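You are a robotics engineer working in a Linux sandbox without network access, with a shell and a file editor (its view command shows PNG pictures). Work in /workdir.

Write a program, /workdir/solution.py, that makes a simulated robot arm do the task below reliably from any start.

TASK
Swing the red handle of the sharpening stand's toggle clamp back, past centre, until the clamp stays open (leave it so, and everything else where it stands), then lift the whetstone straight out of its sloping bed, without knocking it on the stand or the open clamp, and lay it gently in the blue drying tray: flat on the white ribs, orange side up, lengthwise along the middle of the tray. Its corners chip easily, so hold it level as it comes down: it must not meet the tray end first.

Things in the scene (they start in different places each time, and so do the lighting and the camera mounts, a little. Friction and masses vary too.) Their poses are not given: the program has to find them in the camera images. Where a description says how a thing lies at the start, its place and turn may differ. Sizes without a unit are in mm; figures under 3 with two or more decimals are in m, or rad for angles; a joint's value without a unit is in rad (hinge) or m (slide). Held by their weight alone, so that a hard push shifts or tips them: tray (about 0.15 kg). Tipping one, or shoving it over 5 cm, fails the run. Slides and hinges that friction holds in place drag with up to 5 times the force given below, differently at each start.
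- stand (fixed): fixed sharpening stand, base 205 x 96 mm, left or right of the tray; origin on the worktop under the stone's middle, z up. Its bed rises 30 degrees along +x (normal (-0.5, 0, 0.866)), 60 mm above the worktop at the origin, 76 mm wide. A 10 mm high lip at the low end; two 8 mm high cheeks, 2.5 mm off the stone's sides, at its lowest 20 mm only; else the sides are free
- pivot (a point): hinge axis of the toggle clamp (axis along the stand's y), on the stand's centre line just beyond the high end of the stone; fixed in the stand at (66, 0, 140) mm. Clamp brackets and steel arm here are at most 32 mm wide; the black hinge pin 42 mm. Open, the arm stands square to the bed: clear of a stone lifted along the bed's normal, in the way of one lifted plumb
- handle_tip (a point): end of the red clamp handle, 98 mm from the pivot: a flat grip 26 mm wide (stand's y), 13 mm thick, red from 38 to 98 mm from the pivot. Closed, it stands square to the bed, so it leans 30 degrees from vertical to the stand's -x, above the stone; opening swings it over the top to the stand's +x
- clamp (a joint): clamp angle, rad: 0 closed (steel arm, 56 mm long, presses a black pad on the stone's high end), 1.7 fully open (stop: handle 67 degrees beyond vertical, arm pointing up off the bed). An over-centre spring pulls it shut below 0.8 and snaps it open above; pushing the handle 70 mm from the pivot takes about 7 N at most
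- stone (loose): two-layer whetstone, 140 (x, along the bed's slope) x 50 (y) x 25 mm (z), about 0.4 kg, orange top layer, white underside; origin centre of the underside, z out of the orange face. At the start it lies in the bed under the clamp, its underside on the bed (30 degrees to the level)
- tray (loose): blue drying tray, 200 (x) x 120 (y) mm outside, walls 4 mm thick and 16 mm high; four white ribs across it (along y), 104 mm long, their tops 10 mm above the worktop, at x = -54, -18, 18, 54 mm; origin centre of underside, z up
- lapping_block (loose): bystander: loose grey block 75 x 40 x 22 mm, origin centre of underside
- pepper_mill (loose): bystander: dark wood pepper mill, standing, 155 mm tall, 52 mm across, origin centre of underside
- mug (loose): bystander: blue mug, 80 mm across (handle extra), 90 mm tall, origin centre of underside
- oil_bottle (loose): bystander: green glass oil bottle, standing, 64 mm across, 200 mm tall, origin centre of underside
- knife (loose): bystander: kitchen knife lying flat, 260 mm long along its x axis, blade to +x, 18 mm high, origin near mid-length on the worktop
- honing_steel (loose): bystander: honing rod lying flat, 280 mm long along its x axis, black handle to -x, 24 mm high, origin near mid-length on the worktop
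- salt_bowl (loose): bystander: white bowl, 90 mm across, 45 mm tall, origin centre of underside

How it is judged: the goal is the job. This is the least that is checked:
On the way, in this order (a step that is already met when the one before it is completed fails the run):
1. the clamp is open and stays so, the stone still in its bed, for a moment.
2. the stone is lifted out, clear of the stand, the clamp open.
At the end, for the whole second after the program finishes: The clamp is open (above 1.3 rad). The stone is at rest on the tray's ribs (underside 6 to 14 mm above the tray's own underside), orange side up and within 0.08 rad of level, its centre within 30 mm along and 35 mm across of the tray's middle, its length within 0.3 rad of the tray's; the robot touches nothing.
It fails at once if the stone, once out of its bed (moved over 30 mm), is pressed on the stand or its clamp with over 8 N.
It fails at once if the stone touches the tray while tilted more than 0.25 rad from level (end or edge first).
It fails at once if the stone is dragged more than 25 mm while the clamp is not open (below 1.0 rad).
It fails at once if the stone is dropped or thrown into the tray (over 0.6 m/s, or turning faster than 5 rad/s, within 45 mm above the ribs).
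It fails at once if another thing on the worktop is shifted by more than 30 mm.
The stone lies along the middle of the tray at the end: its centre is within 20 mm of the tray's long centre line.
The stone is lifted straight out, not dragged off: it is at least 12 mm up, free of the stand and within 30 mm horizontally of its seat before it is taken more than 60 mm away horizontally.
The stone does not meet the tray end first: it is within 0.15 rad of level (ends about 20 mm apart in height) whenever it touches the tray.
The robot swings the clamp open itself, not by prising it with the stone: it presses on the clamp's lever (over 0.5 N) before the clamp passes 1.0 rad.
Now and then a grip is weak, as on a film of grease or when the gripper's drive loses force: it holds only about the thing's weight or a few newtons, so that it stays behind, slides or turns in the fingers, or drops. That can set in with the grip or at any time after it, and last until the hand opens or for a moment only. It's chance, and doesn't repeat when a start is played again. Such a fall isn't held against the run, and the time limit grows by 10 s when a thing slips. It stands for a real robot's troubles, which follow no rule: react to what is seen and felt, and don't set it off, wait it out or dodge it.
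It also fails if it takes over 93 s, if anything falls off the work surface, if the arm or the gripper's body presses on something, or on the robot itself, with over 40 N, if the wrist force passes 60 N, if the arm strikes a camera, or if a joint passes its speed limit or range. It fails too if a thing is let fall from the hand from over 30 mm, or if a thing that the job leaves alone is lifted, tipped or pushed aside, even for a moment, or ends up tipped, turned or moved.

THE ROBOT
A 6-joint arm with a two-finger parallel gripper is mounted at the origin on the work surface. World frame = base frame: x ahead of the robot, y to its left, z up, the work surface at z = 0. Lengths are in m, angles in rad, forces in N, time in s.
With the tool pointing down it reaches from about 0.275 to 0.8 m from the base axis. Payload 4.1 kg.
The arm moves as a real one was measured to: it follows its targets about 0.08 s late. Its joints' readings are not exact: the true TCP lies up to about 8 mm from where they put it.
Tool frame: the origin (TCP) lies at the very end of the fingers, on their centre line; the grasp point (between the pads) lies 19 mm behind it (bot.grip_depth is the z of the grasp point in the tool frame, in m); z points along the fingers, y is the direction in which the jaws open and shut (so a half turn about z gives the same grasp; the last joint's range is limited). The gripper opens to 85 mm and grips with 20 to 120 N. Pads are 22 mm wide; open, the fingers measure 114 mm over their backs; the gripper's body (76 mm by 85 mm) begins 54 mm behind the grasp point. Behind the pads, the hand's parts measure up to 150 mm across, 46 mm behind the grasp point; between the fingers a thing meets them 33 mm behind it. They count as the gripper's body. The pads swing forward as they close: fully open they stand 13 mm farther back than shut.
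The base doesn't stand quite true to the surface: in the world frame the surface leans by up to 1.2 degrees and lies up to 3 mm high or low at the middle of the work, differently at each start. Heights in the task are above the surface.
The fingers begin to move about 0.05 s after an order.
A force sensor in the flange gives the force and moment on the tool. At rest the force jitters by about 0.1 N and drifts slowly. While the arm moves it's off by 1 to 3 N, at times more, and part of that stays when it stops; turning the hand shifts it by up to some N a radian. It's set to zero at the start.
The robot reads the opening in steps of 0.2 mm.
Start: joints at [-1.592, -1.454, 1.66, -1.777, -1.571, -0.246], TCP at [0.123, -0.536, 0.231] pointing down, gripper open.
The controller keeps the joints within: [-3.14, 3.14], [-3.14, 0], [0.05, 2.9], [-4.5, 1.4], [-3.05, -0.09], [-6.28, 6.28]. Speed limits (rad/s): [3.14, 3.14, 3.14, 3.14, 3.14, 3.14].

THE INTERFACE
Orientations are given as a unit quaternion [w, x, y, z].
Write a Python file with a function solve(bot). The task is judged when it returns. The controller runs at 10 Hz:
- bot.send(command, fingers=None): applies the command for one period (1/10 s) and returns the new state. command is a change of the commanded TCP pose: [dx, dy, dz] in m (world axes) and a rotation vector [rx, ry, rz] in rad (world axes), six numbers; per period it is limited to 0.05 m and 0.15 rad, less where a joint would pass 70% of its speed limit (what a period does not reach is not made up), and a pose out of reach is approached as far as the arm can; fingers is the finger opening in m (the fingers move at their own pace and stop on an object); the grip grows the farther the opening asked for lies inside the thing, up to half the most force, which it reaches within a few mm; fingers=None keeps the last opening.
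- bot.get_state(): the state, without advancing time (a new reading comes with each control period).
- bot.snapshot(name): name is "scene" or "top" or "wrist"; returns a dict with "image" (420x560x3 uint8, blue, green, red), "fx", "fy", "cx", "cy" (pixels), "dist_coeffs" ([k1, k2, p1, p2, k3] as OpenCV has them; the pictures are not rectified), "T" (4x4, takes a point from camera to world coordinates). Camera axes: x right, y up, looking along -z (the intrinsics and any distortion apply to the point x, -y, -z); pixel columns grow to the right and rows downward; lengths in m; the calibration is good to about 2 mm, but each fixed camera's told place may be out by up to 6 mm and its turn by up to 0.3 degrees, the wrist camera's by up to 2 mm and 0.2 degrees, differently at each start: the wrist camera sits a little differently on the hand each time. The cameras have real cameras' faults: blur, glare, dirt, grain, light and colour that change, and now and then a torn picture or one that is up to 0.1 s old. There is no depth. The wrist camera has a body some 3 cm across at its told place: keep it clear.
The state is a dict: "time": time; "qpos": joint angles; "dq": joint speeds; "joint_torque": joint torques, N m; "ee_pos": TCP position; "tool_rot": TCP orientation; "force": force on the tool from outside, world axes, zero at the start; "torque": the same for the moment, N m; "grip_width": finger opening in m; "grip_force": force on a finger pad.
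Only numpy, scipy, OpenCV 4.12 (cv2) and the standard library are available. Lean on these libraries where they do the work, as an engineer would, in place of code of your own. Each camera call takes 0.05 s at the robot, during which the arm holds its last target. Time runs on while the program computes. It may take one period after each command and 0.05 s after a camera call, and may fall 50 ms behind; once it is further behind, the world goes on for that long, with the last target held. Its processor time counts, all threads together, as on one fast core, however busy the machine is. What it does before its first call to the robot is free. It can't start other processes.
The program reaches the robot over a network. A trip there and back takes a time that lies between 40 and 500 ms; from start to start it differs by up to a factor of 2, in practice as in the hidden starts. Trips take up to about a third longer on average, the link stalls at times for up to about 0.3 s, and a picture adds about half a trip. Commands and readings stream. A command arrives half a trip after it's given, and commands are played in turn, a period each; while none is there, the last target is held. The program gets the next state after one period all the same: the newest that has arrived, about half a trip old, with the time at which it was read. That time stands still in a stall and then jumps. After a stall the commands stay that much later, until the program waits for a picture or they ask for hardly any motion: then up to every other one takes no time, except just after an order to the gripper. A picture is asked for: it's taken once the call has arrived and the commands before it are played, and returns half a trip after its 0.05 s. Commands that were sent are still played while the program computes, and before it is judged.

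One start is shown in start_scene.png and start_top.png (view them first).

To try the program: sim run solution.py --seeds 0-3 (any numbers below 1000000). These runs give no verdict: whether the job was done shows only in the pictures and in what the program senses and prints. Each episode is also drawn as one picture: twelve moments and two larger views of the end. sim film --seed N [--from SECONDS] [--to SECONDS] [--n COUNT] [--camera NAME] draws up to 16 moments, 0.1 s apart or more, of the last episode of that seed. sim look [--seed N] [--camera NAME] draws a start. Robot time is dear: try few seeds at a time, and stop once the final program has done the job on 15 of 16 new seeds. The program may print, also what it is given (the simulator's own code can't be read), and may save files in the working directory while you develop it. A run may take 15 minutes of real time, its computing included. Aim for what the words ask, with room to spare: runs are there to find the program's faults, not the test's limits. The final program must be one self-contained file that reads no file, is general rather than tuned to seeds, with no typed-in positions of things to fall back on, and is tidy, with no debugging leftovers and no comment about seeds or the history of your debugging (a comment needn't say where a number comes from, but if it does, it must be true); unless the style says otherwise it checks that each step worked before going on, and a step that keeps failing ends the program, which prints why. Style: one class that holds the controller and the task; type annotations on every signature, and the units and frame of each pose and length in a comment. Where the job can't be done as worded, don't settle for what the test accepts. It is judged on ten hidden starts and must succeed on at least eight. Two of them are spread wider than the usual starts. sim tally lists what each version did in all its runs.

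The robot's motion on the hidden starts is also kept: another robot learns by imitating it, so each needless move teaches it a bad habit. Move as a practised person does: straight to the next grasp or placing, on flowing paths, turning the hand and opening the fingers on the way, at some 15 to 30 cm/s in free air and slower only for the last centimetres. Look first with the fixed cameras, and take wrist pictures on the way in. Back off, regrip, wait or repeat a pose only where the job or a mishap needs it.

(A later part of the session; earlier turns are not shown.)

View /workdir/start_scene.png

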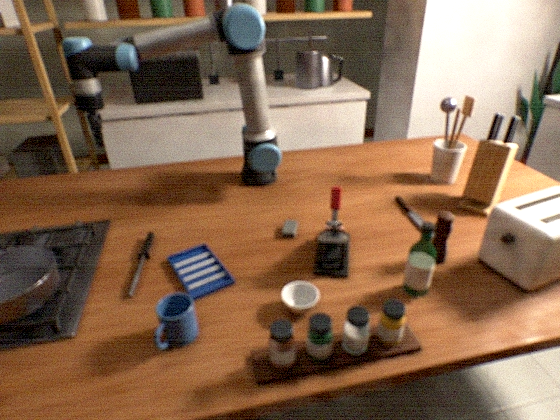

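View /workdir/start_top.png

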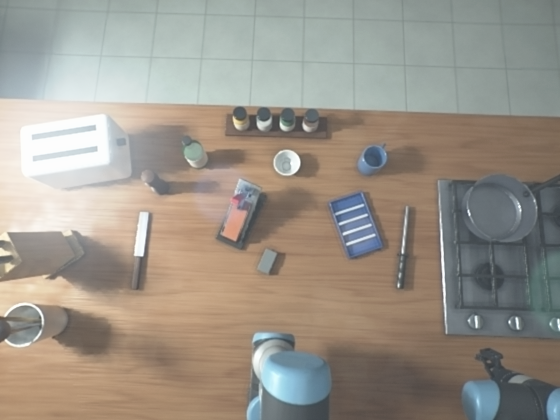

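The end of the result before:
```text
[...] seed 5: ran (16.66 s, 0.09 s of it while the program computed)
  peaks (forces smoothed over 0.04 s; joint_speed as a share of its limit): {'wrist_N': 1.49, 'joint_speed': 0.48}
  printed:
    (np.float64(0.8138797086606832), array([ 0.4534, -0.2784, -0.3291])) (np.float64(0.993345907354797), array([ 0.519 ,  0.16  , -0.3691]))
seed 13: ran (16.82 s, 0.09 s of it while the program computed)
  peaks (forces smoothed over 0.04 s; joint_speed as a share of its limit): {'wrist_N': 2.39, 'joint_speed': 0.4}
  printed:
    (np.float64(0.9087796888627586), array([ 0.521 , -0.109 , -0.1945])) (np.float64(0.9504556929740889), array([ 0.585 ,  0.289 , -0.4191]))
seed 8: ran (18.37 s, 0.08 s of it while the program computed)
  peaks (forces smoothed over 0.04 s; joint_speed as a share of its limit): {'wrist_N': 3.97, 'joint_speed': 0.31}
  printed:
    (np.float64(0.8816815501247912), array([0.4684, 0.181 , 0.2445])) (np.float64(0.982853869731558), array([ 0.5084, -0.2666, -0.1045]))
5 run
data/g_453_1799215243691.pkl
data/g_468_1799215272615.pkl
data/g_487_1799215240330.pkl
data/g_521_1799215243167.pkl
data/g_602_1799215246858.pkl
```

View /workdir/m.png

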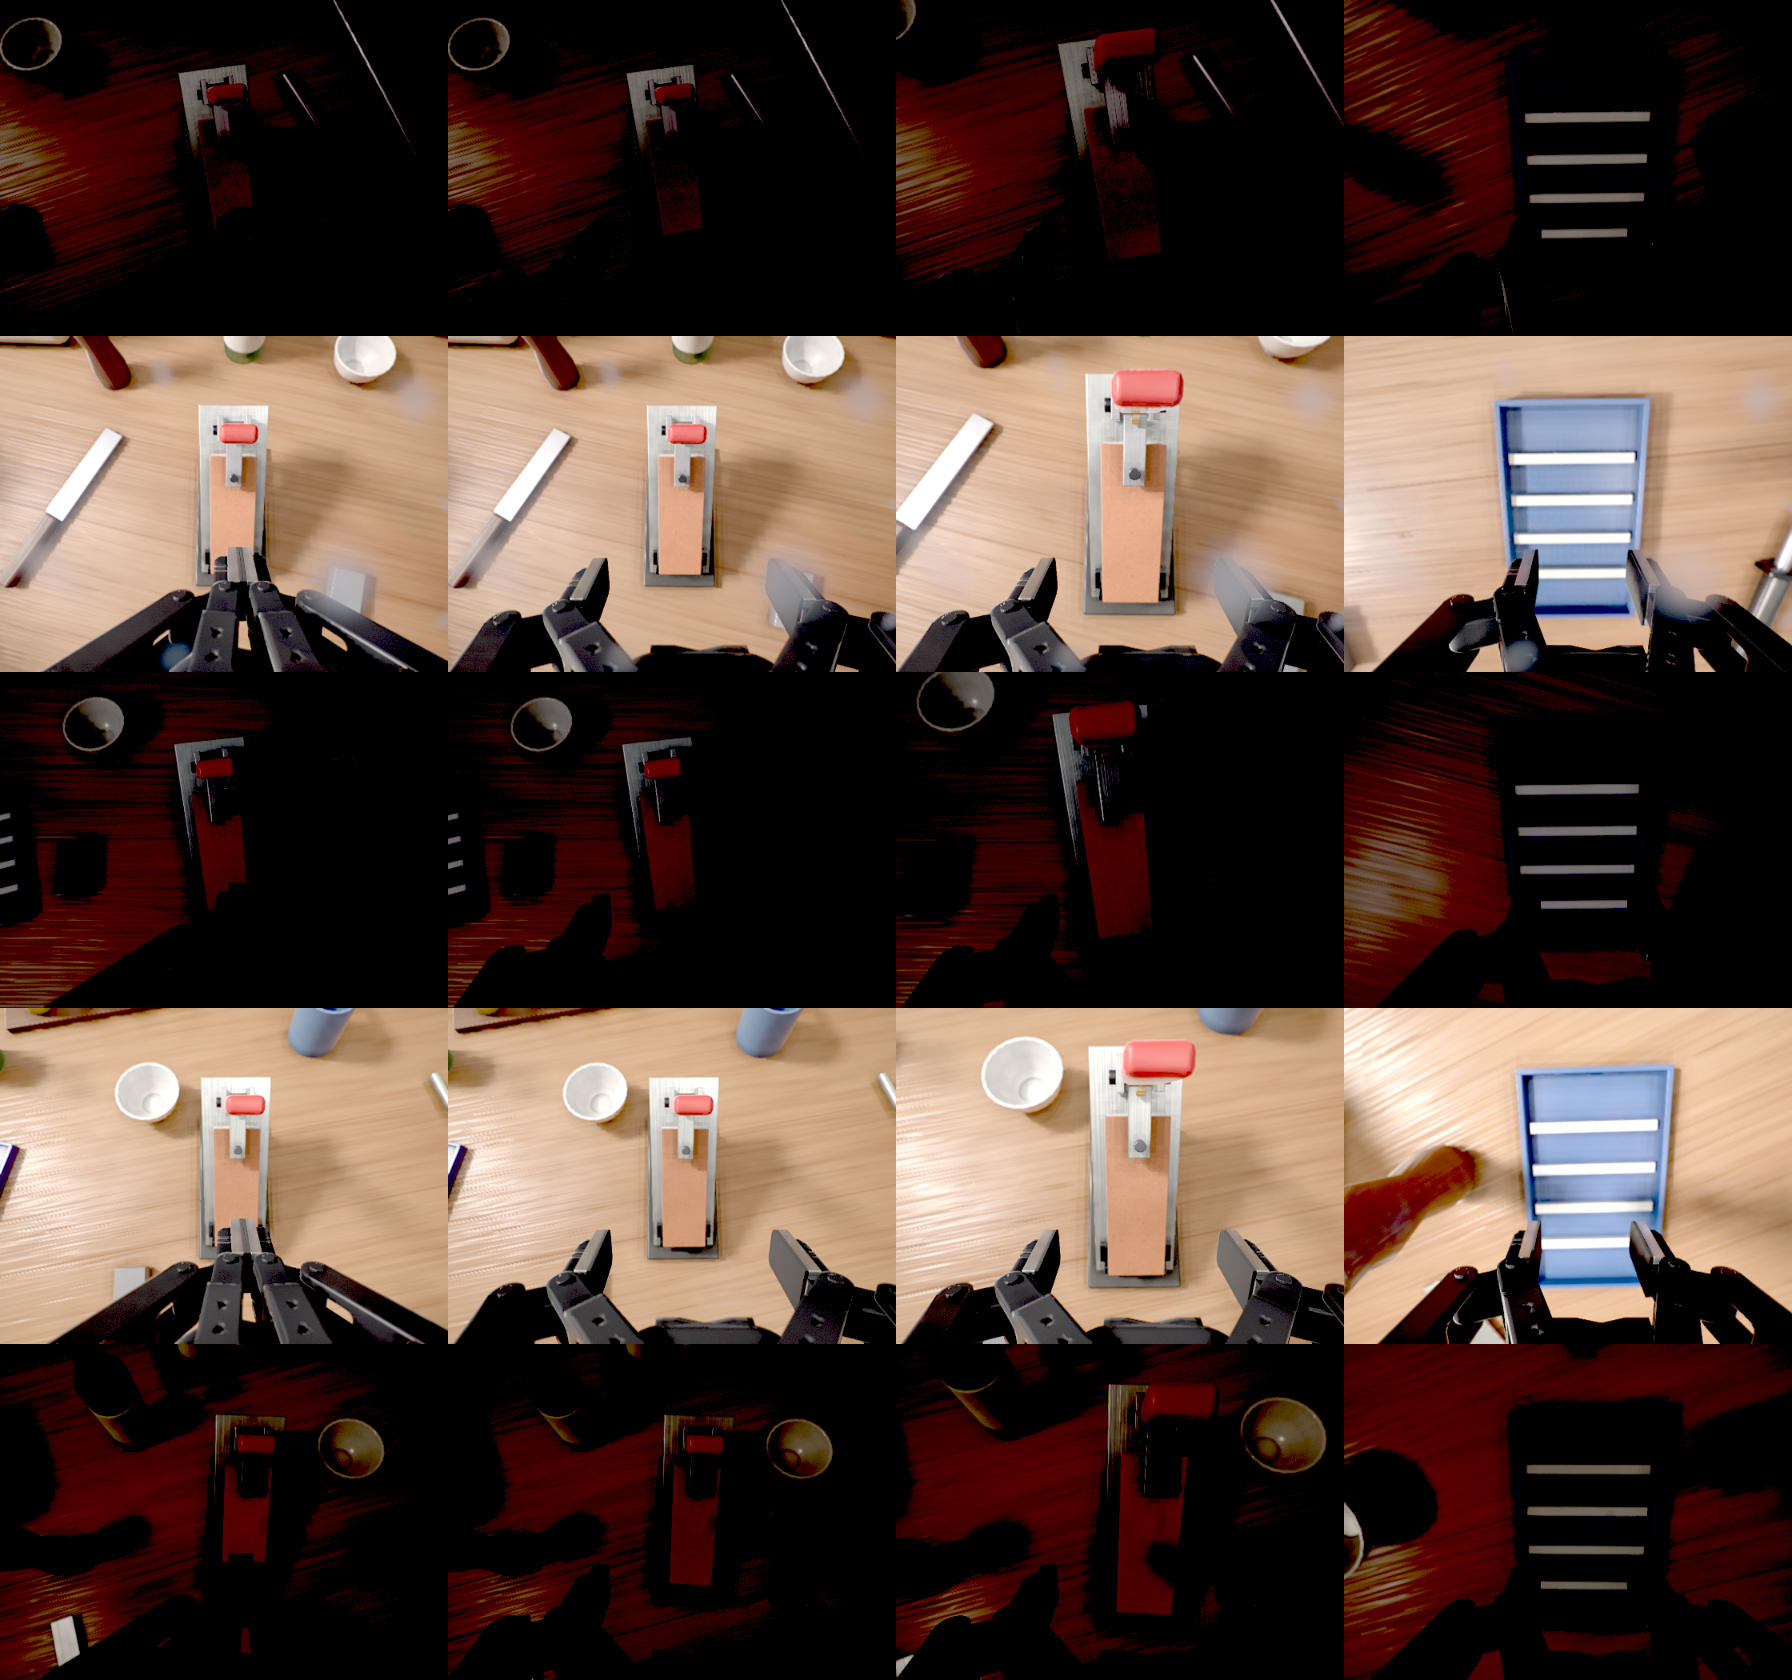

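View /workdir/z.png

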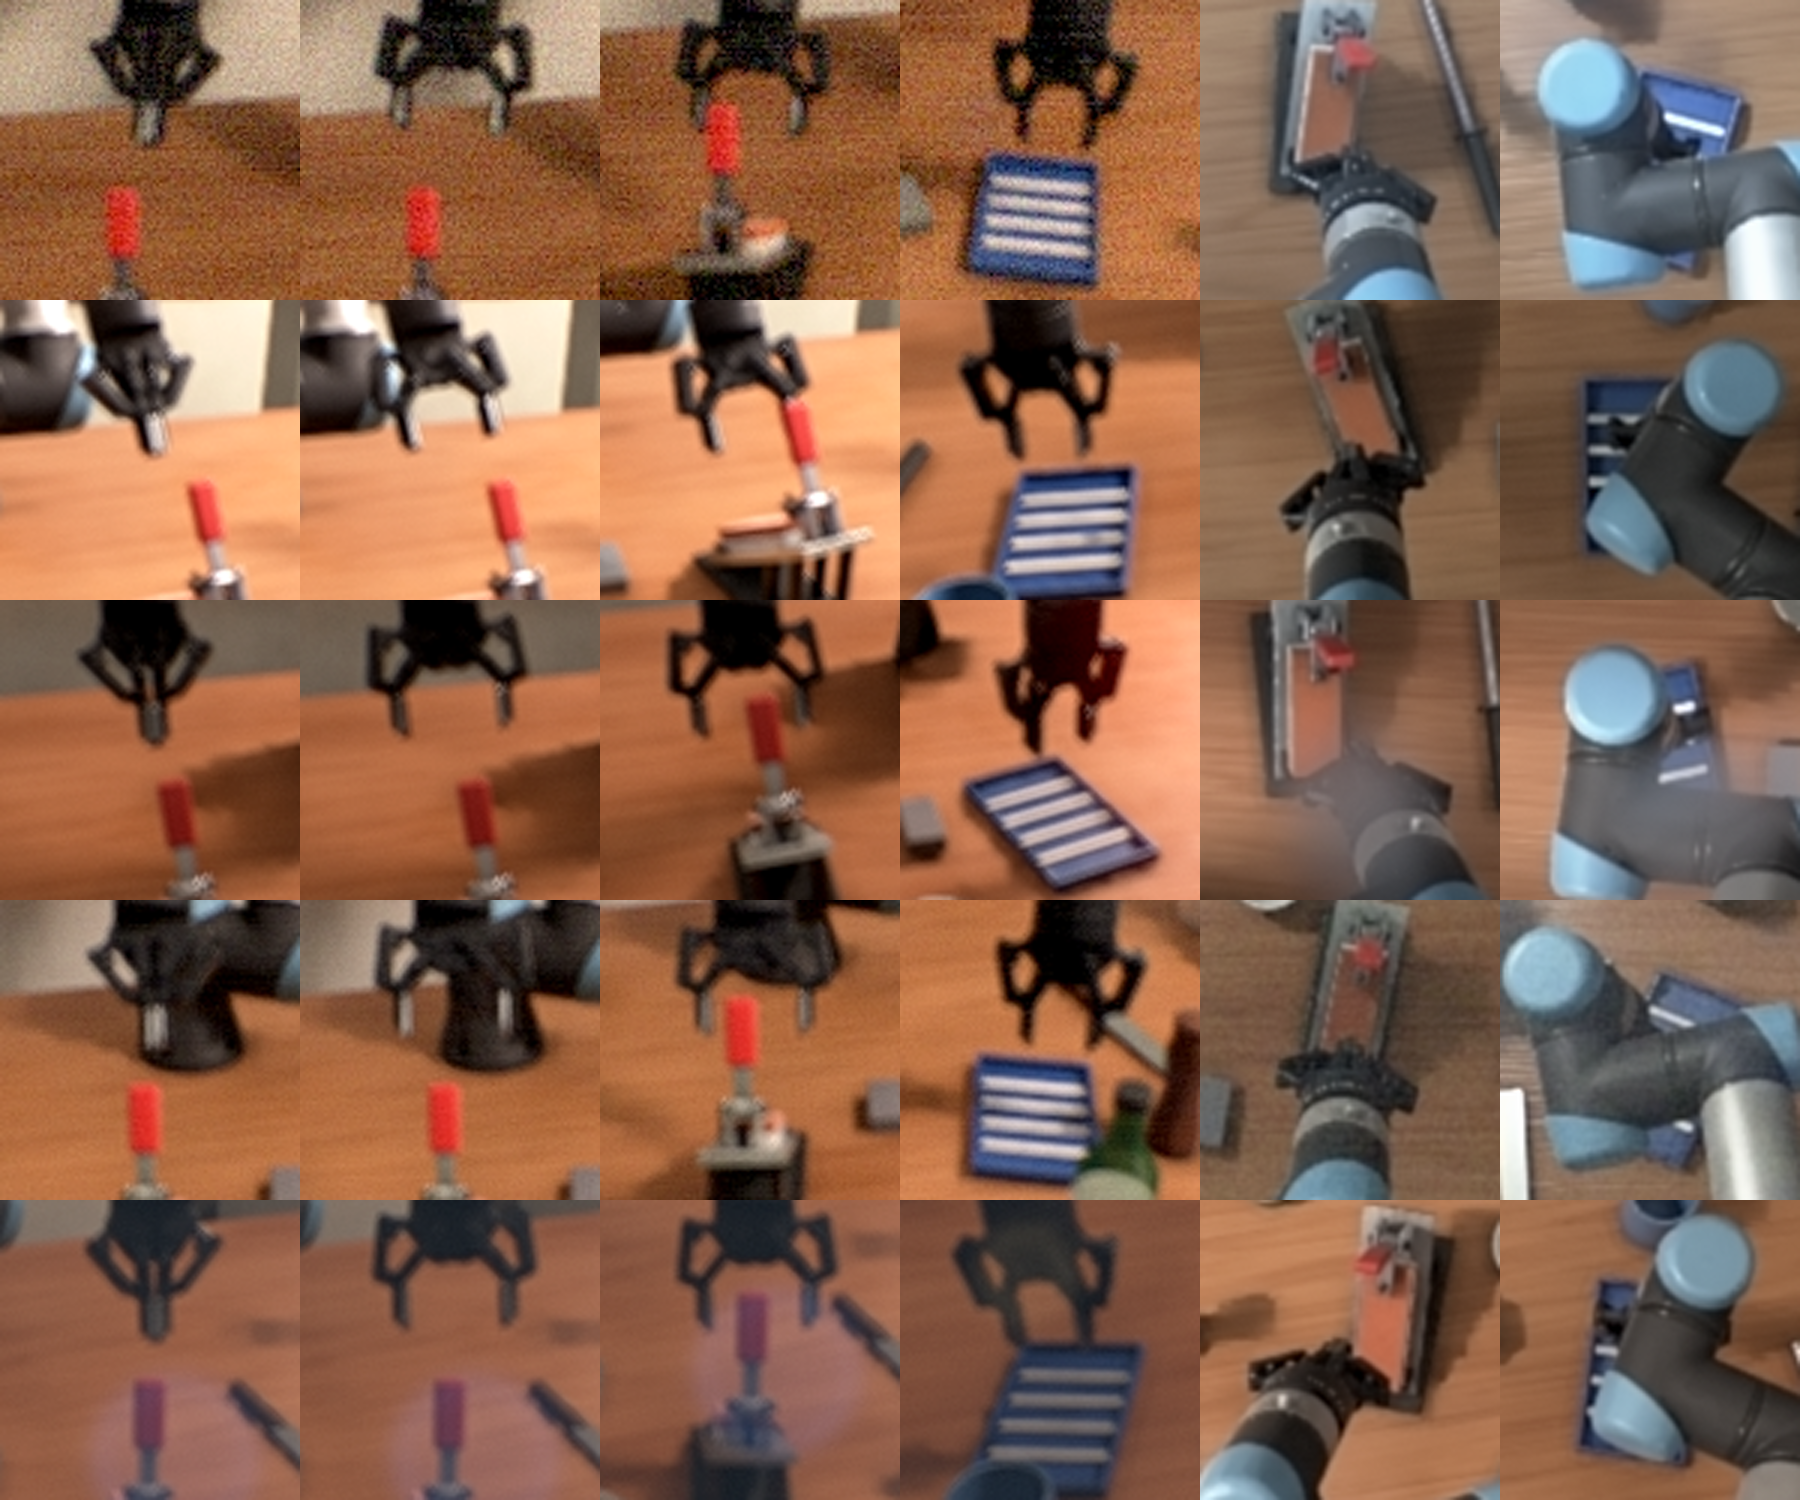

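```bash
cd /workdir; cat > vision.py <<'E'
"""Open the sharpening stand's toggle clamp and lay the whetstone in the drying tray.

Lengths are in m, angles in rad, forces in N, times in s. A pose is a 4x4 matrix that takes
points from the named frame to the world (robot base) frame, unless its comment says otherwise.
The bed frame is that of the seated stone: x up the slope, z along the bed's normal.
"""
from typing import Any, Callable, Optional, Sequence

import cv2
import numpy as np
from numpy.typing import ArrayLike
from scipy.ndimage import convolve1d, maximum_filter
from scipy.spatial.transform import Rotation

Array = np.ndarray
Shot = dict[str, Any]  # a camera's picture and calibration, as bot.snapshot returns them
Pattern = tuple[Array, Array]  # points (m, object frame) and the feature value due at each
Edges = tuple[Array, Array, Array, Array]  # see edge()
Fit = tuple[Array, Array, Array]  # see fit_edges()
Waypoint = tuple[Array, float]  # TCP pose (world frame) and the speed (m/s) on the way to it


# ---------------------------------------------------------------- geometry

def pose(shift: ArrayLike = (0, 0, 0), turn: ArrayLike = (0, 0, 0)) -> Array:
    """The pose with this origin (m) and rotation vector (rad), both in the parent frame."""
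    result = np.eye(4)
    result[:3, :3] = Rotation.from_rotvec(turn).as_matrix()
    result[:3, 3] = shift
    return result


def apply(frame: Array, points: ArrayLike) -> Array:
    """Points (m) given in `frame`, expressed in its parent frame."""
    return np.asarray(points) @ frame[:3, :3].T + frame[:3, 3]


def moved(frame: Array, change: ArrayLike) -> Array:
    """`frame` shifted (m) and turned about its own origin (rad), in world axes."""
    result = pose(frame[:3, 3] + np.asarray(change)[:3], np.asarray(change)[3:])
    result[:3, :3] = result[:3, :3] @ frame[:3, :3]
    return result


def difference(goal: Array, start: Array) -> Array:
    """The change (m, rad, world axes) for which moved(start, change) is `goal`."""
    turn = Rotation.from_matrix(goal[:3, :3] @ start[:3, :3].T).as_rotvec()
    return np.r_[goal[:3, 3] - start[:3, 3], turn]


def heading(frame: Array) -> float:
    """Direction (rad, about the world's z) of the frame's x axis."""
    return float(np.arctan2(frame[1, 0], frame[0, 0]))


def grid(xs: ArrayLike, ys: ArrayLike, zs: ArrayLike) -> Array:
    """All combinations of the coordinates, one point in each row."""
    return np.stack(np.meshgrid(xs, ys, zs, indexing="ij"), -1).reshape(-1, 3)


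def spread(frame: Array, shift: ArrayLike, turn: ArrayLike) -> Array:
    """Covariance (world axes) of a pose with these deviations (m, rad) in its own axes."""
    axes = np.kron(np.eye(2), frame[:3, :3])
    return axes @ np.diag(np.r_[np.ones(3) * shift, np.ones(3) * turn] ** 2) @ axes.T


# ---------------------------------------------------------------- the things

BED = pose((0, 0, 0.060), (0, -np.radians(30), 0))  # bed frame in the stand frame
PIVOT = apply(np.linalg.inv(BED), (0.066, 0, 0.140))  # m, bed frame
BED_ENDS, BED_HALF_WIDTH = (-0.082, 0.122), 0.038  # m, bed frame
STONE_HALF_LENGTH, STONE_HALF_WIDTH, STONE_HEIGHT = 0.070, 0.025, 0.025  # m, stone frame
LAYER_HEIGHT = 0.0125  # m, stone frame: where white meets orange
RIB_PLACES = (-0.054, -0.018, 0.018, 0.054)  # m, tray frame x
RIB_HALF_WIDTH, RIB_HALF_LENGTH, RIB_HEIGHT = 0.003, 0.052, 0.010  # m, tray frame
CLAMP_OPEN = 1.7  # rad

# Weights of blue, green and red that are higher on a surface than on what lies around it.
ORANGE, STEEL, WHITE, BLUE = (0, -1, 1), (1.2, 0, -0.4), (0, 0.6, 0.2), (0.7, 0, -0.7)


def on_handle(angle: float, radius: ArrayLike, across: ArrayLike, ahead: float = 0.0) -> Array:
    """Points (m, bed frame) of the handle at clamp `angle`, `ahead` of its middle plane."""
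    return apply(pose(PIVOT, (0, angle, 0)), grid([ahead], across, radius))


def pattern(*parts: tuple[Array, float]) -> Pattern:
    """Join groups of points, each with the feature value due there."""
    return (np.vstack([points for points, _ in parts]),
            np.concatenate([np.full(len(points), value) for points, value in parts]))


span = np.linspace
STAND_FROM_ABOVE = pattern(  # redness, stand frame
    (apply(BED, grid(span(-0.062, 0.025, 8), span(-0.018, 0.018, 4), [STONE_HEIGHT])), 1.0),
    (apply(BED, on_handle(0, span(0.065, 0.095, 4), [-0.007, 0, 0.007])), 1.5),
    (apply(BED, grid(span(-0.07, 0.0, 7), [-0.035, 0.035], [0.004])), -1.0),
    (apply(BED, grid([0.098, 0.113], span(-0.03, 0.03, 6), [0])), -1.0),
    (grid([-0.083], span(-0.04, 0.04, 6), [0.008]), -1.0),
    (grid(span(-0.08, 0.0, 5), [-0.068, 0.068], [0]), 0.4),
    (apply(BED, grid([0.14], span(-0.03, 0.03, 4), [0])), 0.4),
    (grid([-0.105], span(-0.04, 0.04, 4), [0]), 0.4))
STAND_FROM_AFAR = pattern(  # redness, stand frame
    (apply(BED, on_handle(0, span(0.046, 0.09, 6), [-0.006, 0, 0.006])), 1.5),
    (apply(BED, on_handle(0, span(0.046, 0.09, 6), [-0.026, 0.026])), 0.0),
    (apply(BED, on_handle(0, [0.115], [-0.01, 0, 0.01])), 0.0),
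    (apply(BED, on_handle(0, [0, 0.01, 0.02], [0])), -1.0),
    (grid([0.07, 0.1], [-0.025, 0, 0.025], [0.008]), -1.0))
TRAY_FROM_ABOVE = pattern(  # warmth, tray frame
    (grid(RIB_PLACES, span(-0.042, 0.042, 5), [RIB_HEIGHT]), 0.0),
    (grid([-0.088, -0.072, -0.036, 0, 0.036, 0.072, 0.088], span(-0.05, 0.05, 5), [0.005]), -1.0),
    (grid(span(-0.09, 0.09, 7), [-0.072, 0.072], [0]), 0.7),
    (grid([-0.112, 0.112], span(-0.05, 0.05, 4), [0]), 0.7))
STONE_FROM_ABOVE = pattern(  # redness, stone frame
    (grid(span(-0.062, 0.062, 10), [-0.018, 0, 0.018], [STONE_HEIGHT]), 1.0),
    (grid(span(-0.062, 0.062, 10), [-0.035, 0.035], [STONE_HEIGHT]), 0.0),
    (grid([-0.082, 0.082], span(-0.02, 0.02, 5), [STONE_HEIGHT]), 0.0))


def edge(start: ArrayLike, end: ArrayLike, inward: ArrayLike, colour: ArrayLike) -> Edges:
    """Points (m, object frame) on a straight edge, each with the edge's direction, the
    direction toward the surface it bounds, and that surface's colour weights."""
    along = np.subtract(end, start)
    count = max(2, round(np.linalg.norm(along) / 0.004))
    points = start + np.outer((np.arange(count) + 0.5) / count, along)
    rows = (along / np.linalg.norm(along), inward, colour)
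    return (points, *(np.tile(np.asarray(row, float), (count, 1)) for row in rows))


def join(*edges: Edges) -> Edges:
    """Several edges as one set."""
    return tuple(np.vstack(column) for column in zip(*edges))


def stone_edges(eye: Array, clamped: bool = False) -> Edges:
    """Outline of the orange layer seen from `eye` (m, stone frame), less what the clamp hides."""
    length, width = STONE_HALF_LENGTH, STONE_HALF_WIDTH
    parts = []
    for side in (-1, 1):
        z = LAYER_HEIGHT if side * eye[1] > width else STONE_HEIGHT
        parts.append(edge((-length, side * width, z), (length, side * width, z),
                          (0, -side, 0), ORANGE))
        z = LAYER_HEIGHT if side * eye[0] > length else STONE_HEIGHT
        gap = 0.012 if clamped and side > 0 else 0.0
        parts += [edge((side * length, half * gap, z), (side * length, half * width, z),
                       (-side, 0, 0), ORANGE) for half in (-1, 1)]
    return join(*parts)


def bed_edges() -> Edges:
    """The sides and the high end of the bed's steel plate (bed frame)."""
    end, width = BED_ENDS[1], BED_HALF_WIDTH
    return join(edge((end, -width, 0), (end, width, 0), (-1, 0, 0), STEEL),
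                *(edge((-0.04, side * width, 0), (end, side * width, 0), (0, -side, 0), STEEL)
                  for side in (-1, 1)))


def tray_edges(eye: Array) -> Edges:
    """Outlines of the ribs and the rim seen from `eye` (m, tray frame)."""
    parts = []
    for side in (-1, 1):
        for place in RIB_PLACES:
            x, y = place + side * RIB_HALF_WIDTH, side * RIB_HALF_LENGTH
            if side * (eye[0] - x) < 0.01:  # a rib's flank, where it shows, blurs its edge
                parts.append(edge((x, -0.048, RIB_HEIGHT), (x, 0.048, RIB_HEIGHT),
                                  (-side, 0, 0), WHITE))
            parts.append(edge((place - 0.002, y, RIB_HEIGHT), (place + 0.002, y, RIB_HEIGHT),
                              (0, -side, 0), WHITE))
        z = 0.0 if side * eye[1] > 0.06 else 0.016
        parts.append(edge((-0.1, side * 0.06, z), (0.1, side * 0.06, z), (0, -side, 0), BLUE))
        z = 0.0 if side * eye[0] > 0.1 else 0.016
        parts.append(edge((side * 0.1, -0.06, z), (side * 0.1, 0.06, z), (-side, 0, 0), BLUE))
    return join(*parts)


# ---------------------------------------------------------------- seeing

def project(shot: Shot, points: Array) -> Array:
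    """Pixels (column, row) of points (m, world frame) in an array of any shape."""
    x, y, z = np.moveaxis(apply(np.linalg.inv(shot["T"]), points), -1, 0)
    x, y = x / -z, y / z
    k1, k2, p1, p2, k3 = shot["dist_coeffs"]
    r2 = np.minimum(x * x + y * y, 1.5)  # the lens model only holds within the picture
    radial = 1 + r2 * (k1 + r2 * (k2 + r2 * k3))
    column = x * radial + 2 * p1 * x * y + p2 * (r2 + 2 * x * x)
    row = y * radial + 2 * p2 * x * y + p1 * (r2 + 2 * y * y)
    return np.stack([shot["fx"] * column + shot["cx"], shot["fy"] * row + shot["cy"]], -1)


def sample(image: Array, pixels: Array) -> Array:
    """Values of the image at a two-dimensional array of pixels."""
    return cv2.remap(image, pixels.astype(np.float32), None, cv2.INTER_LINEAR,
                     borderMode=cv2.BORDER_REPLICATE)


def eye_in(shot: Shot, frame: Array) -> Array:
    """The camera's place (m) in `frame`."""
    return apply(np.linalg.inv(frame), shot["T"][:3, 3])


def tint(shot: Shot, against: int) -> Array:
    """Log ratio of red to another channel: redness against green (1), warmth against blue (0)."""
    image = cv2.GaussianBlur(shot["image"].astype(np.float32), (0, 0), 0.8)
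    image += 3 + 0.2 * image.mean()
    return np.log(image[..., 2] / image[..., against])


def match_map(shot: Shot, feature: Array, model: Pattern, xs: Array, ys: Array,
              yaws: Array) -> Array:
    """Correlation [yaw, x, y] of a pattern standing on the worktop with a feature image.

    xs and ys (m, world frame) are evenly spaced, both by the same step.
    """
    points, due = model
    due = (due - due.mean()) / np.linalg.norm(due - due.mean())
    step = xs[1] - xs[0]
    rim = int(np.linalg.norm(points[:, :2], axis=1).max() / step) + 2
    wide = [axis[0] + step * np.arange(-rim, len(axis) + rim) for axis in (xs, ys)]
    heights, level = np.unique(np.round(points[:, 2], 2), return_inverse=True)
    layers = [sample(feature, project(shot, grid(*wide, [z]).reshape(len(wide[0]), -1, 3)))
              for z in heights]
    scores = []
    for yaw in yaws:
        cells = np.rint(apply(pose(turn=(0, 0, yaw)), points)[:, :2] / step).astype(int) + rim
        seen = np.stack([layers[k][i:i + len(xs), j:j + len(ys)]
                         for k, (i, j) in zip(level, cells)])
        power = np.einsum("nij,nij->ij", seen, seen) - seen.sum(0) ** 2 / len(due)
        scores.append(np.tensordot(due.astype(np.float32), seen, 1)
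                      / np.sqrt(power + len(due) * 0.03 ** 2))
    return np.array(scores)


def best_match(scores: Array, xs: Array, ys: Array, yaws: Array) -> tuple[Array, float]:
    """The pose on the worktop (world frame) at the peak of a match_map, and its score."""
    k, i, j = np.unravel_index(scores.argmax(), scores.shape)
    return pose((xs[i], ys[j], 0), (0, 0, yaws[k])), float(scores[k, i, j])


def unhidden(shot: Shot, points: Array) -> Array:
    """Which points (m, world frame) lie in the picture and not behind the fingers."""
    pixels = project(shot, points)
    inside = np.all((pixels > 4) & (pixels < np.array(shot["image"].shape[1::-1]) - 5), axis=1)
    if "tool" not in shot:
        return inside
    eye = eye_in(shot, shot["tool"])
    rays = apply(np.linalg.inv(shot["tool"]), points) - eye
    # Where (m, tool frame) each line of sight passes the fingers' near and far sides.
    for x in (0.011, -0.011):
        share = (x - eye[0]) / np.minimum(rays[:, 0], -1e-6)
        _, y, z = (eye + share[:, None] * rays).T
        inside &= (share > 1) | (z > 0.002) | ((abs(y) < shot["opening"] / 2 - 0.002) & (z > -0.055))
    return inside


def edge_profiles(image: Array, shot: Shot, model: Edges, frame: Array,
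                  reach: int) -> tuple[Array, Array, Array, Array]:
    """Colour steps within `reach` pixels across the model's edges when it lies at `frame`.

    Returns the step at each offset, the same as a share of the brightness there, how each
    point's offset changes with the pose (pixels per m and rad), and which points are in view.
    """
    points, along, inward, colour = model
    world = apply(frame, points)
    pixels = project(shot, world)
    tangent = project(shot, apply(frame, points + 1e-3 * along)) - pixels
    tangent /= np.linalg.norm(tangent, axis=1, keepdims=True)
    normal = tangent[:, ::-1] * (1, -1)
    toward = project(shot, apply(frame, points + 1e-3 * inward)) - pixels
    normal *= np.sign(np.sum(normal * toward, 1, keepdims=True))
    slopes = np.stack([np.sum((project(shot, apply(moved(frame, 1e-4 * unit), points)) - pixels)
                              * normal, 1) / 1e-4 for unit in np.eye(6)], 1)
    lines = pixels[:, None] + np.arange(-reach, reach + 1)[:, None] * normal[:, None]
    colours = np.mean([sample(image, lines + k * tangent[:, None]) for k in (-1.5, 0, 1.5)], 0)
    steps = np.gradient(np.einsum("ntc,nc->nt", colours, colour), axis=1)
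    contrast = steps / (maximum_filter(colours.max(2), (1, 7)) + 3)
    return steps, contrast, slopes, unhidden(shot, world)


def fit_edges(shot: Shot, model: Edges, guess: Array, prior: Array) -> Fit:
    """Fit a model's edges to a picture, given a guess of its pose and that guess's covariance.

    Returns the pose (world frame), its covariance, and for each edge point whether it was
    found (1), missed (0) or out of view (nan).
    """
    image = cv2.GaussianBlur(shot["image"].astype(np.float32), (0, 0), 0.8)
    rows, reach = np.arange(len(model[0])), 70
    root, stiffness = np.linalg.cholesky(prior), np.linalg.inv(prior)
    random = np.random.default_rng(0)

    # Search: draw poses ever closer around the best ones so far, scored by the edges they meet.
    frame = guess
    for widest in (1.4, 0.5):
        _, contrast, slopes, shown = edge_profiles(image, shot, model, frame, reach)
        merit = np.tanh(np.maximum(contrast, 0) / 0.06) ** 2 * shown[:, None]
        offset, best = difference(frame, guess), np.zeros((1, 6))
        for scale, slack in ((widest, 7), (widest / 3, 5), (widest / 8, 3), (widest / 20, 1)):
            trials = (best[np.arange(2400) % len(best)]
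                      + scale * random.standard_normal((2400, 6)) @ root.T)
            trials[:len(best)] = best
            cells = np.clip(np.rint(trials @ slopes.T).astype(int) + reach, 0, 2 * reach)
            score = maximum_filter(merit, (1, slack))[rows, cells].sum(1)
            score -= 0.7 * np.sum((trials + offset) @ stiffness * (trials + offset), 1)
            best = trials[np.argsort(-score)[:40]]
        frame = moved(frame, best[0])

    # Polish: robust least squares on the distances to the nearest colour steps.
    for _ in range(5):
        steps, contrast, slopes, shown = edge_profiles(image, shot, model, frame, 4)
        peak = steps[:, 2:-2].argmax(1) + 2
        before, top, after = (steps[rows, peak + k] for k in (-1, 0, 1))
        miss = peak - 4 + 0.5 * (before - after) / np.minimum(before - 2 * top + after, -1e-6)
        found = shown & (contrast[rows, peak] > 0.025) & (top >= np.maximum(before, after))
        weight = found / (1 + (miss / 0.7) ** 2) / 1.2 ** 2
        covariance = np.linalg.inv(stiffness + slopes.T * weight @ slopes)
        pull = slopes.T @ (weight * miss) - stiffness @ difference(frame, guess)
        frame = moved(frame, covariance @ pull)
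    return frame, covariance, np.where(shown, found & (abs(miss) < 1.2), np.nan)

E
cat > dbg.py <<'E'
from vision import *
import pickle,glob,time
np.set_printoptions(precision=4,suppress=True,linewidth=200)
def prep(s,cam):
    if cam:
        st=s['state']; s['tool']=pose(st['ee_pos'],Rotation.from_quat(st['tool_rot'],scalar_first=True).as_rotvec()); s['opening']=st['grip_width']
    return s
def draw(s,*fits):
    im=s['image']; 
    if im.mean()<40: im=(255*np.clip(im/60,0,1)**.45).astype(np.uint8)
    im=im.copy()
    for model,(T,c,f) in fits:
        for p,k in zip(project(s,apply(T,model[0])),f):
            if np.abs(p).max()<2000: cv2.circle(im,tuple(np.rint(p*8).astype(int)),8,(128,128,128) if np.isnan(k) else (0,255,0) if k else (255,0,255),-1,cv2.LINE_AA,3)
    return im
def tile(ims,n):
    ims=ims+[ims[0]*0]*(-len(ims)%n); return np.vstack([np.hstack(ims[i:i+n]) for i in range(0,len(ims),n)])
E
cat > t3.py <<'E'
from dbg import *
xs,ys=np.arange(.25,.85,.005),np.arange(-.5,.5,.005)
ims=[]
for f in sorted(glob.glob('data/[fg]_*')):
    L=pickle.load(open(f,'rb'));S={s['tag']:s for s in L['snaps']};top,sc=S['top'],S['scene']
    t=time.process_time()
    yw=np.radians(np.arange(-60,61,6))
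    a=match_map(top,tint(top,1),STAND_FROM_ABOVE,xs,ys,yw); b=match_map(sc,tint(sc,1),STAND_FROM_AFAR,xs,ys,yw)
    G,q=best_match(a+.5*maximum_filter(b,(1,9,7)),xs,ys,yw); G=G@BED
    yt=np.radians(np.arange(-90,90,6))
    Y,qy=best_match(match_map(top,tint(top,0),TRAY_FROM_ABOVE,xs,ys,yt),xs,ys,yt)
    print(f,'coarse',G[:3,3],round(heading(G),3),round(q,2),round(qy,2),round(time.process_time()-t,2))
    m=join(bed_edges(),stone_edges(eye_in(top,G),True))
    r=fit_edges(top,m,G,spread(np.eye(4),(.005,.005,.001),(.002,.002,.06)));G=r[0]
    print('  top',G[:3,3],round(heading(G),3),np.nansum(r[2]))
    for v in('v1','v1b','v2','v3','v4'):
        if v not in S: continue
        s=prep(S[v],1);m=join(bed_edges(),stone_edges(eye_in(s,G),True));t=time.process_time()
        r=fit_edges(s,m,G,spread(np.eye(4),(.009,.009,.005),(.012,.012,.05)))
        print('  ',v,r[0][:3,3],round(heading(r[0]),3),Rotation.from_matrix((r[0]@np.linalg.inv(BED))[:3,:3]).as_euler('xyz')[:2],np.nansum(r[2]),np.sum(~np.isnan(r[2])),(np.sqrt(np.diag(r[1]))*1e3).round(1),round(time.process_time()-t,2))
        if v in('v1','v3'): ims.append(draw(s,(m,r))[:,130:430])
    print('  tray',Y[:3,3],round(heading(Y),3))
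    for v in('t0','t1'):
        if v not in S: continue
        s=prep(S[v],1);m=tray_edges(eye_in(s,Y))
        r=fit_edges(s,m,Y,spread(np.eye(4),(.009,.009,.005),(.012,.012,.06)))
        print('  ',v,r[0][:3,3],Rotation.from_matrix(r[0][:3,:3]).as_euler('xyz'),np.nansum(r[2]),np.sum(~np.isnan(r[2])),(np.sqrt(np.diag(r[1]))*1e3).round(1))
        if v=='t1': ims.append(draw(s,(m,r))[:,130:430])
cv2.imwrite('m.png',tile(ims,6))
E
OMP_NUM_THREADS=1 OPENBLAS_NUM_THREADS=1 python3 t3.py
```

View /workdir/m.png

```text
data/f_1799214847594.pkl coarse [0.48 0.12 0.06] -0.314 1.37 0.95 0.31
  top [0.4835 0.118  0.0602] -0.323 163.0
   v1 [0.4713 0.1115 0.056 ] -0.319 [-0.0012 -0.0004] 158.0 160 [0.4 0.2 0.6 6.3 8.9 3.4] 0.07
   v1b [0.4713 0.1115 0.0559] -0.32 [-0.0011 -0.0007] 160.0 160 [0.4 0.2 0.6 6.3 8.9 3.4] 0.07
   v2 [0.4713 0.1111 0.057 ] -0.321 [-0.0014  0.0068] 179.0 187 [0.2 0.2 0.6 6.3 8.1 3.1] 0.07
   v3 [0.4717 0.1121 0.0555] -0.32 [-0.0026  0.0013] 165.0 175 [0.3 0.2 0.5 5.  7.1 2.4] 0.07
   v4 [0.4725 0.1117 0.0584] -0.313 [ 0.0055 -0.0041] 105.0 159 [0.4 0.6 0.8 8.5 9.2 6.2] 0.08
  tray [ 0.51  -0.255  0.   ] -0.314
   t0 [ 0.4949 -0.2533 -0.0074] [ 0.0057 -0.0038 -0.3466] 262.0 264 [0.2 0.1 0.6 9.1 7.1 2.3]
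   t1 [ 0.4957 -0.2529 -0.0075] [ 0.0114  0.0167 -0.3471] 156.0 176 [0.1 0.2 0.3 7.7 5.  2.9]
data/f_1799214852082.pkl coarse [ 0.54 -0.27  0.06] 0.314 1.27 0.96 0.3
  top [ 0.5432 -0.2678  0.0602] 0.357 124.0
   v1 [ 0.5438 -0.2759  0.0504] 0.358 [0.0008 0.0015] 47.0 166 [ 1.2  0.8  1.9 11.2 11.4 11.2] 0.08
   v1b [ 0.5433 -0.2759  0.0508] 0.357 [0.0002 0.001 ] 47.0 166 [ 1.3  0.9  2.  11.3 11.4 11.5] 0.08
   v2 [ 0.5329 -0.2711  0.0661] 0.304 [ 0.0021 -0.0026] 42.0 187 [ 1.   0.8  2.1 11.9 11.7 10.7] 0.08
   v3 [ 0.5355 -0.2705  0.0563] 0.273 [-0.      0.0032] 41.0 187 [ 0.8  0.5  1.5 10.1 11.1  8.1] 0.08
   v4 [ 0.5411 -0.2782  0.0553] 0.364 [-0.0008  0.0056] 44.0 162 [ 1.9  0.5  2.  11.  11.2 11.7] 0.08
  tray [0.555 0.17  0.   ] -0.105
   t0 [ 0.5542  0.1537 -0.0071] [ 0.0027  0.0136 -0.0604] 220.0 269 [0.2 0.2 0.7 9.9 7.5 2.7]
   t1 [ 0.5548  0.1542 -0.0057] [ 0.0162  0.0377 -0.064 ] 170.0 180 [0.1 0.2 0.3 7.9 5.4 2.5]
data/g_453_1799215243691.pkl coarse [ 0.455 -0.275  0.06 ] -0.209 1.38 0.98 0.28
  top [ 0.4534 -0.27    0.0599] -0.184 160.0
   v1 [ 0.4529 -0.2737  0.0476] -0.187 [-0.0082  0.0024] 81.0 157 [ 0.9  0.4  1.5 10.3 11.   4.5] 0.07
   v1b [ 0.453  -0.2736  0.0476] -0.188 [-0.0077  0.0023] 80.0 157 [ 1.   0.4  1.6 10.3 11.   4.6] 0.07
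   v2 [ 0.4541 -0.274   0.0457] -0.181 [-0.0074  0.0053] 107.0 187 [ 0.4  0.3  0.7 10.  10.2  4.5] 0.07
   v3 [ 0.4538 -0.2739  0.0471] -0.181 [-0.0105  0.0032] 103.0 187 [0.3 0.2 0.5 8.3 7.7 3.4] 0.08
  tray [0.515 0.16  0.   ] -0.419
   t1 [0.5148 0.1553 0.0003] [ 0.0029 -0.0114 -0.3556] 123.0 195 [0.2 0.2 0.6 8.5 7.6 3.9]
data/g_468_1799215272615.pkl coarse [0.47 0.18 0.06] 0.209 1.37 0.97 0.28
  top [0.4676 0.1783 0.0602] 0.227 169.0
   v1 [0.4612 0.1762 0.0546] 0.241 [-0.0049  0.0016] 152.0 153 [0.5 0.2 0.9 6.2 9.7 3.6] 0.08
   v1b [0.4612 0.1763 0.0547] 0.241 [-0.0043  0.001 ] 153.0 153 [0.5 0.2 0.8 6.2 9.7 3.6] 0.08
   v2 [0.4608 0.1762 0.0553] 0.24 [-0.0041  0.0047] 187.0 187 [0.3 0.1 0.5 6.1 8.2 3. ] 0.08
   v3 [0.4609 0.1768 0.0549] 0.239 [-0.0051  0.01  ] 169.0 187 [0.2 0.1 0.4 4.7 6.  2.3] 0.08
  tray [ 0.51  -0.265  0.   ] -0.105
   t1 [ 0.5009 -0.2617 -0.0018] [ 0.0031  0.0207 -0.0951] 158.0 182 [0.1 0.2 0.3 9.  4.9 2.7]
data/g_487_1799215240330.pkl coarse [ 0.485 -0.235  0.06 ] 0.105 1.33 0.85 0.28
  top [ 0.4848 -0.2331  0.0601] 0.127 140.0
   v1 [ 0.4834 -0.2313  0.0508] 0.131 [0.0029 0.0033] 102.0 156 [ 0.8  0.3  1.3  8.5 10.8  4.3] 0.08
   v1b [ 0.4835 -0.2313  0.0507] 0.131 [0.0034 0.004 ] 103.0 156 [ 0.8  0.3  1.3  8.5 10.7  4.3] 0.07
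   v2 [ 0.4829 -0.2314  0.0515] 0.131 [0.0024 0.0036] 127.0 187 [ 0.4  0.2  0.7  8.  10.3  3.9] 0.07
   v3 [ 0.4823 -0.2315  0.0525] 0.131 [-0.0016  0.0044] 115.0 187 [0.3 0.2 0.5 6.6 9.7 3.2] 0.08
  tray [0.475 0.11  0.   ] 0.314
   t1 [ 0.4723  0.1121 -0.0033] [-0.0034 -0.0035  0.2816] 120.0 197 [0.3 0.2 0.6 9.6 7.  3.8]
data/g_521_1799215243167.pkl coarse [ 0.525 -0.11   0.06 ] -0.209 1.4 0.95 0.27
  top [ 0.5224 -0.1081  0.0602] -0.193 177.0
   v1 [ 0.5124 -0.1143  0.0538] -0.182 [-0.0044  0.0039] 151.0 154 [ 0.5  0.2  0.9  6.3 10.   3.6] 0.07
   v1b [ 0.5124 -0.1143  0.0538] -0.183 [-0.0041  0.004 ] 151.0 154 [ 0.5  0.2  0.9  6.3 10.   3.6] 0.07
   v2 [ 0.5113 -0.1139  0.0555] -0.184 [-0.0023  0.0132] 184.0 187 [0.3 0.2 0.5 6.1 8.8 3.1] 0.07
   v3 [ 0.5113 -0.1134  0.0553] -0.185 [-0.0024  0.017 ] 167.0 187 [0.2 0.1 0.4 4.8 6.5 2.4] 0.07
  tray [0.585 0.29  0.   ] -0.419
   t1 [ 0.5745  0.2769 -0.0001] [ 0.0049  0.0167 -0.392 ] 174.0 191 [0.1 0.1 0.3 7.  6.3 2.4]
data/g_602_1799215246858.pkl coarse [0.595 0.16  0.06 ] -0.314 1.32 0.96 0.25
  top [0.5963 0.1566 0.0601] -0.325 150.0
   v1 [0.5912 0.1436 0.0527] -0.31 [-0.0047  0.0009] 77.0 154 [ 0.8  0.5  1.4 10.4 11.2  5.1] 0.07
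   v1b [0.591  0.1437 0.0527] -0.31 [-0.0046  0.0007] 78.0 153 [ 0.8  0.5  1.4 10.4 11.2  5.2] 0.08
   v2 [0.5873 0.1447 0.0487] -0.306 [-0.0043  0.0032] 105.0 187 [ 0.3  0.3  0.9 10.   9.2  4.8] 0.07
   v3 [0.5875 0.1455 0.0519] -0.307 [-0.0109  0.0059] 82.0 177 [0.4 0.2 0.7 9.3 8.  4.2] 0.06
  tray [ 0.585 -0.22   0.   ] -0.314
   t1 [ 0.5735 -0.2224  0.0023] [-0.0016  0.0014 -0.3063] 121.0 178 [0.2 0.2 0.5 8.5 6.9 3.3]
```

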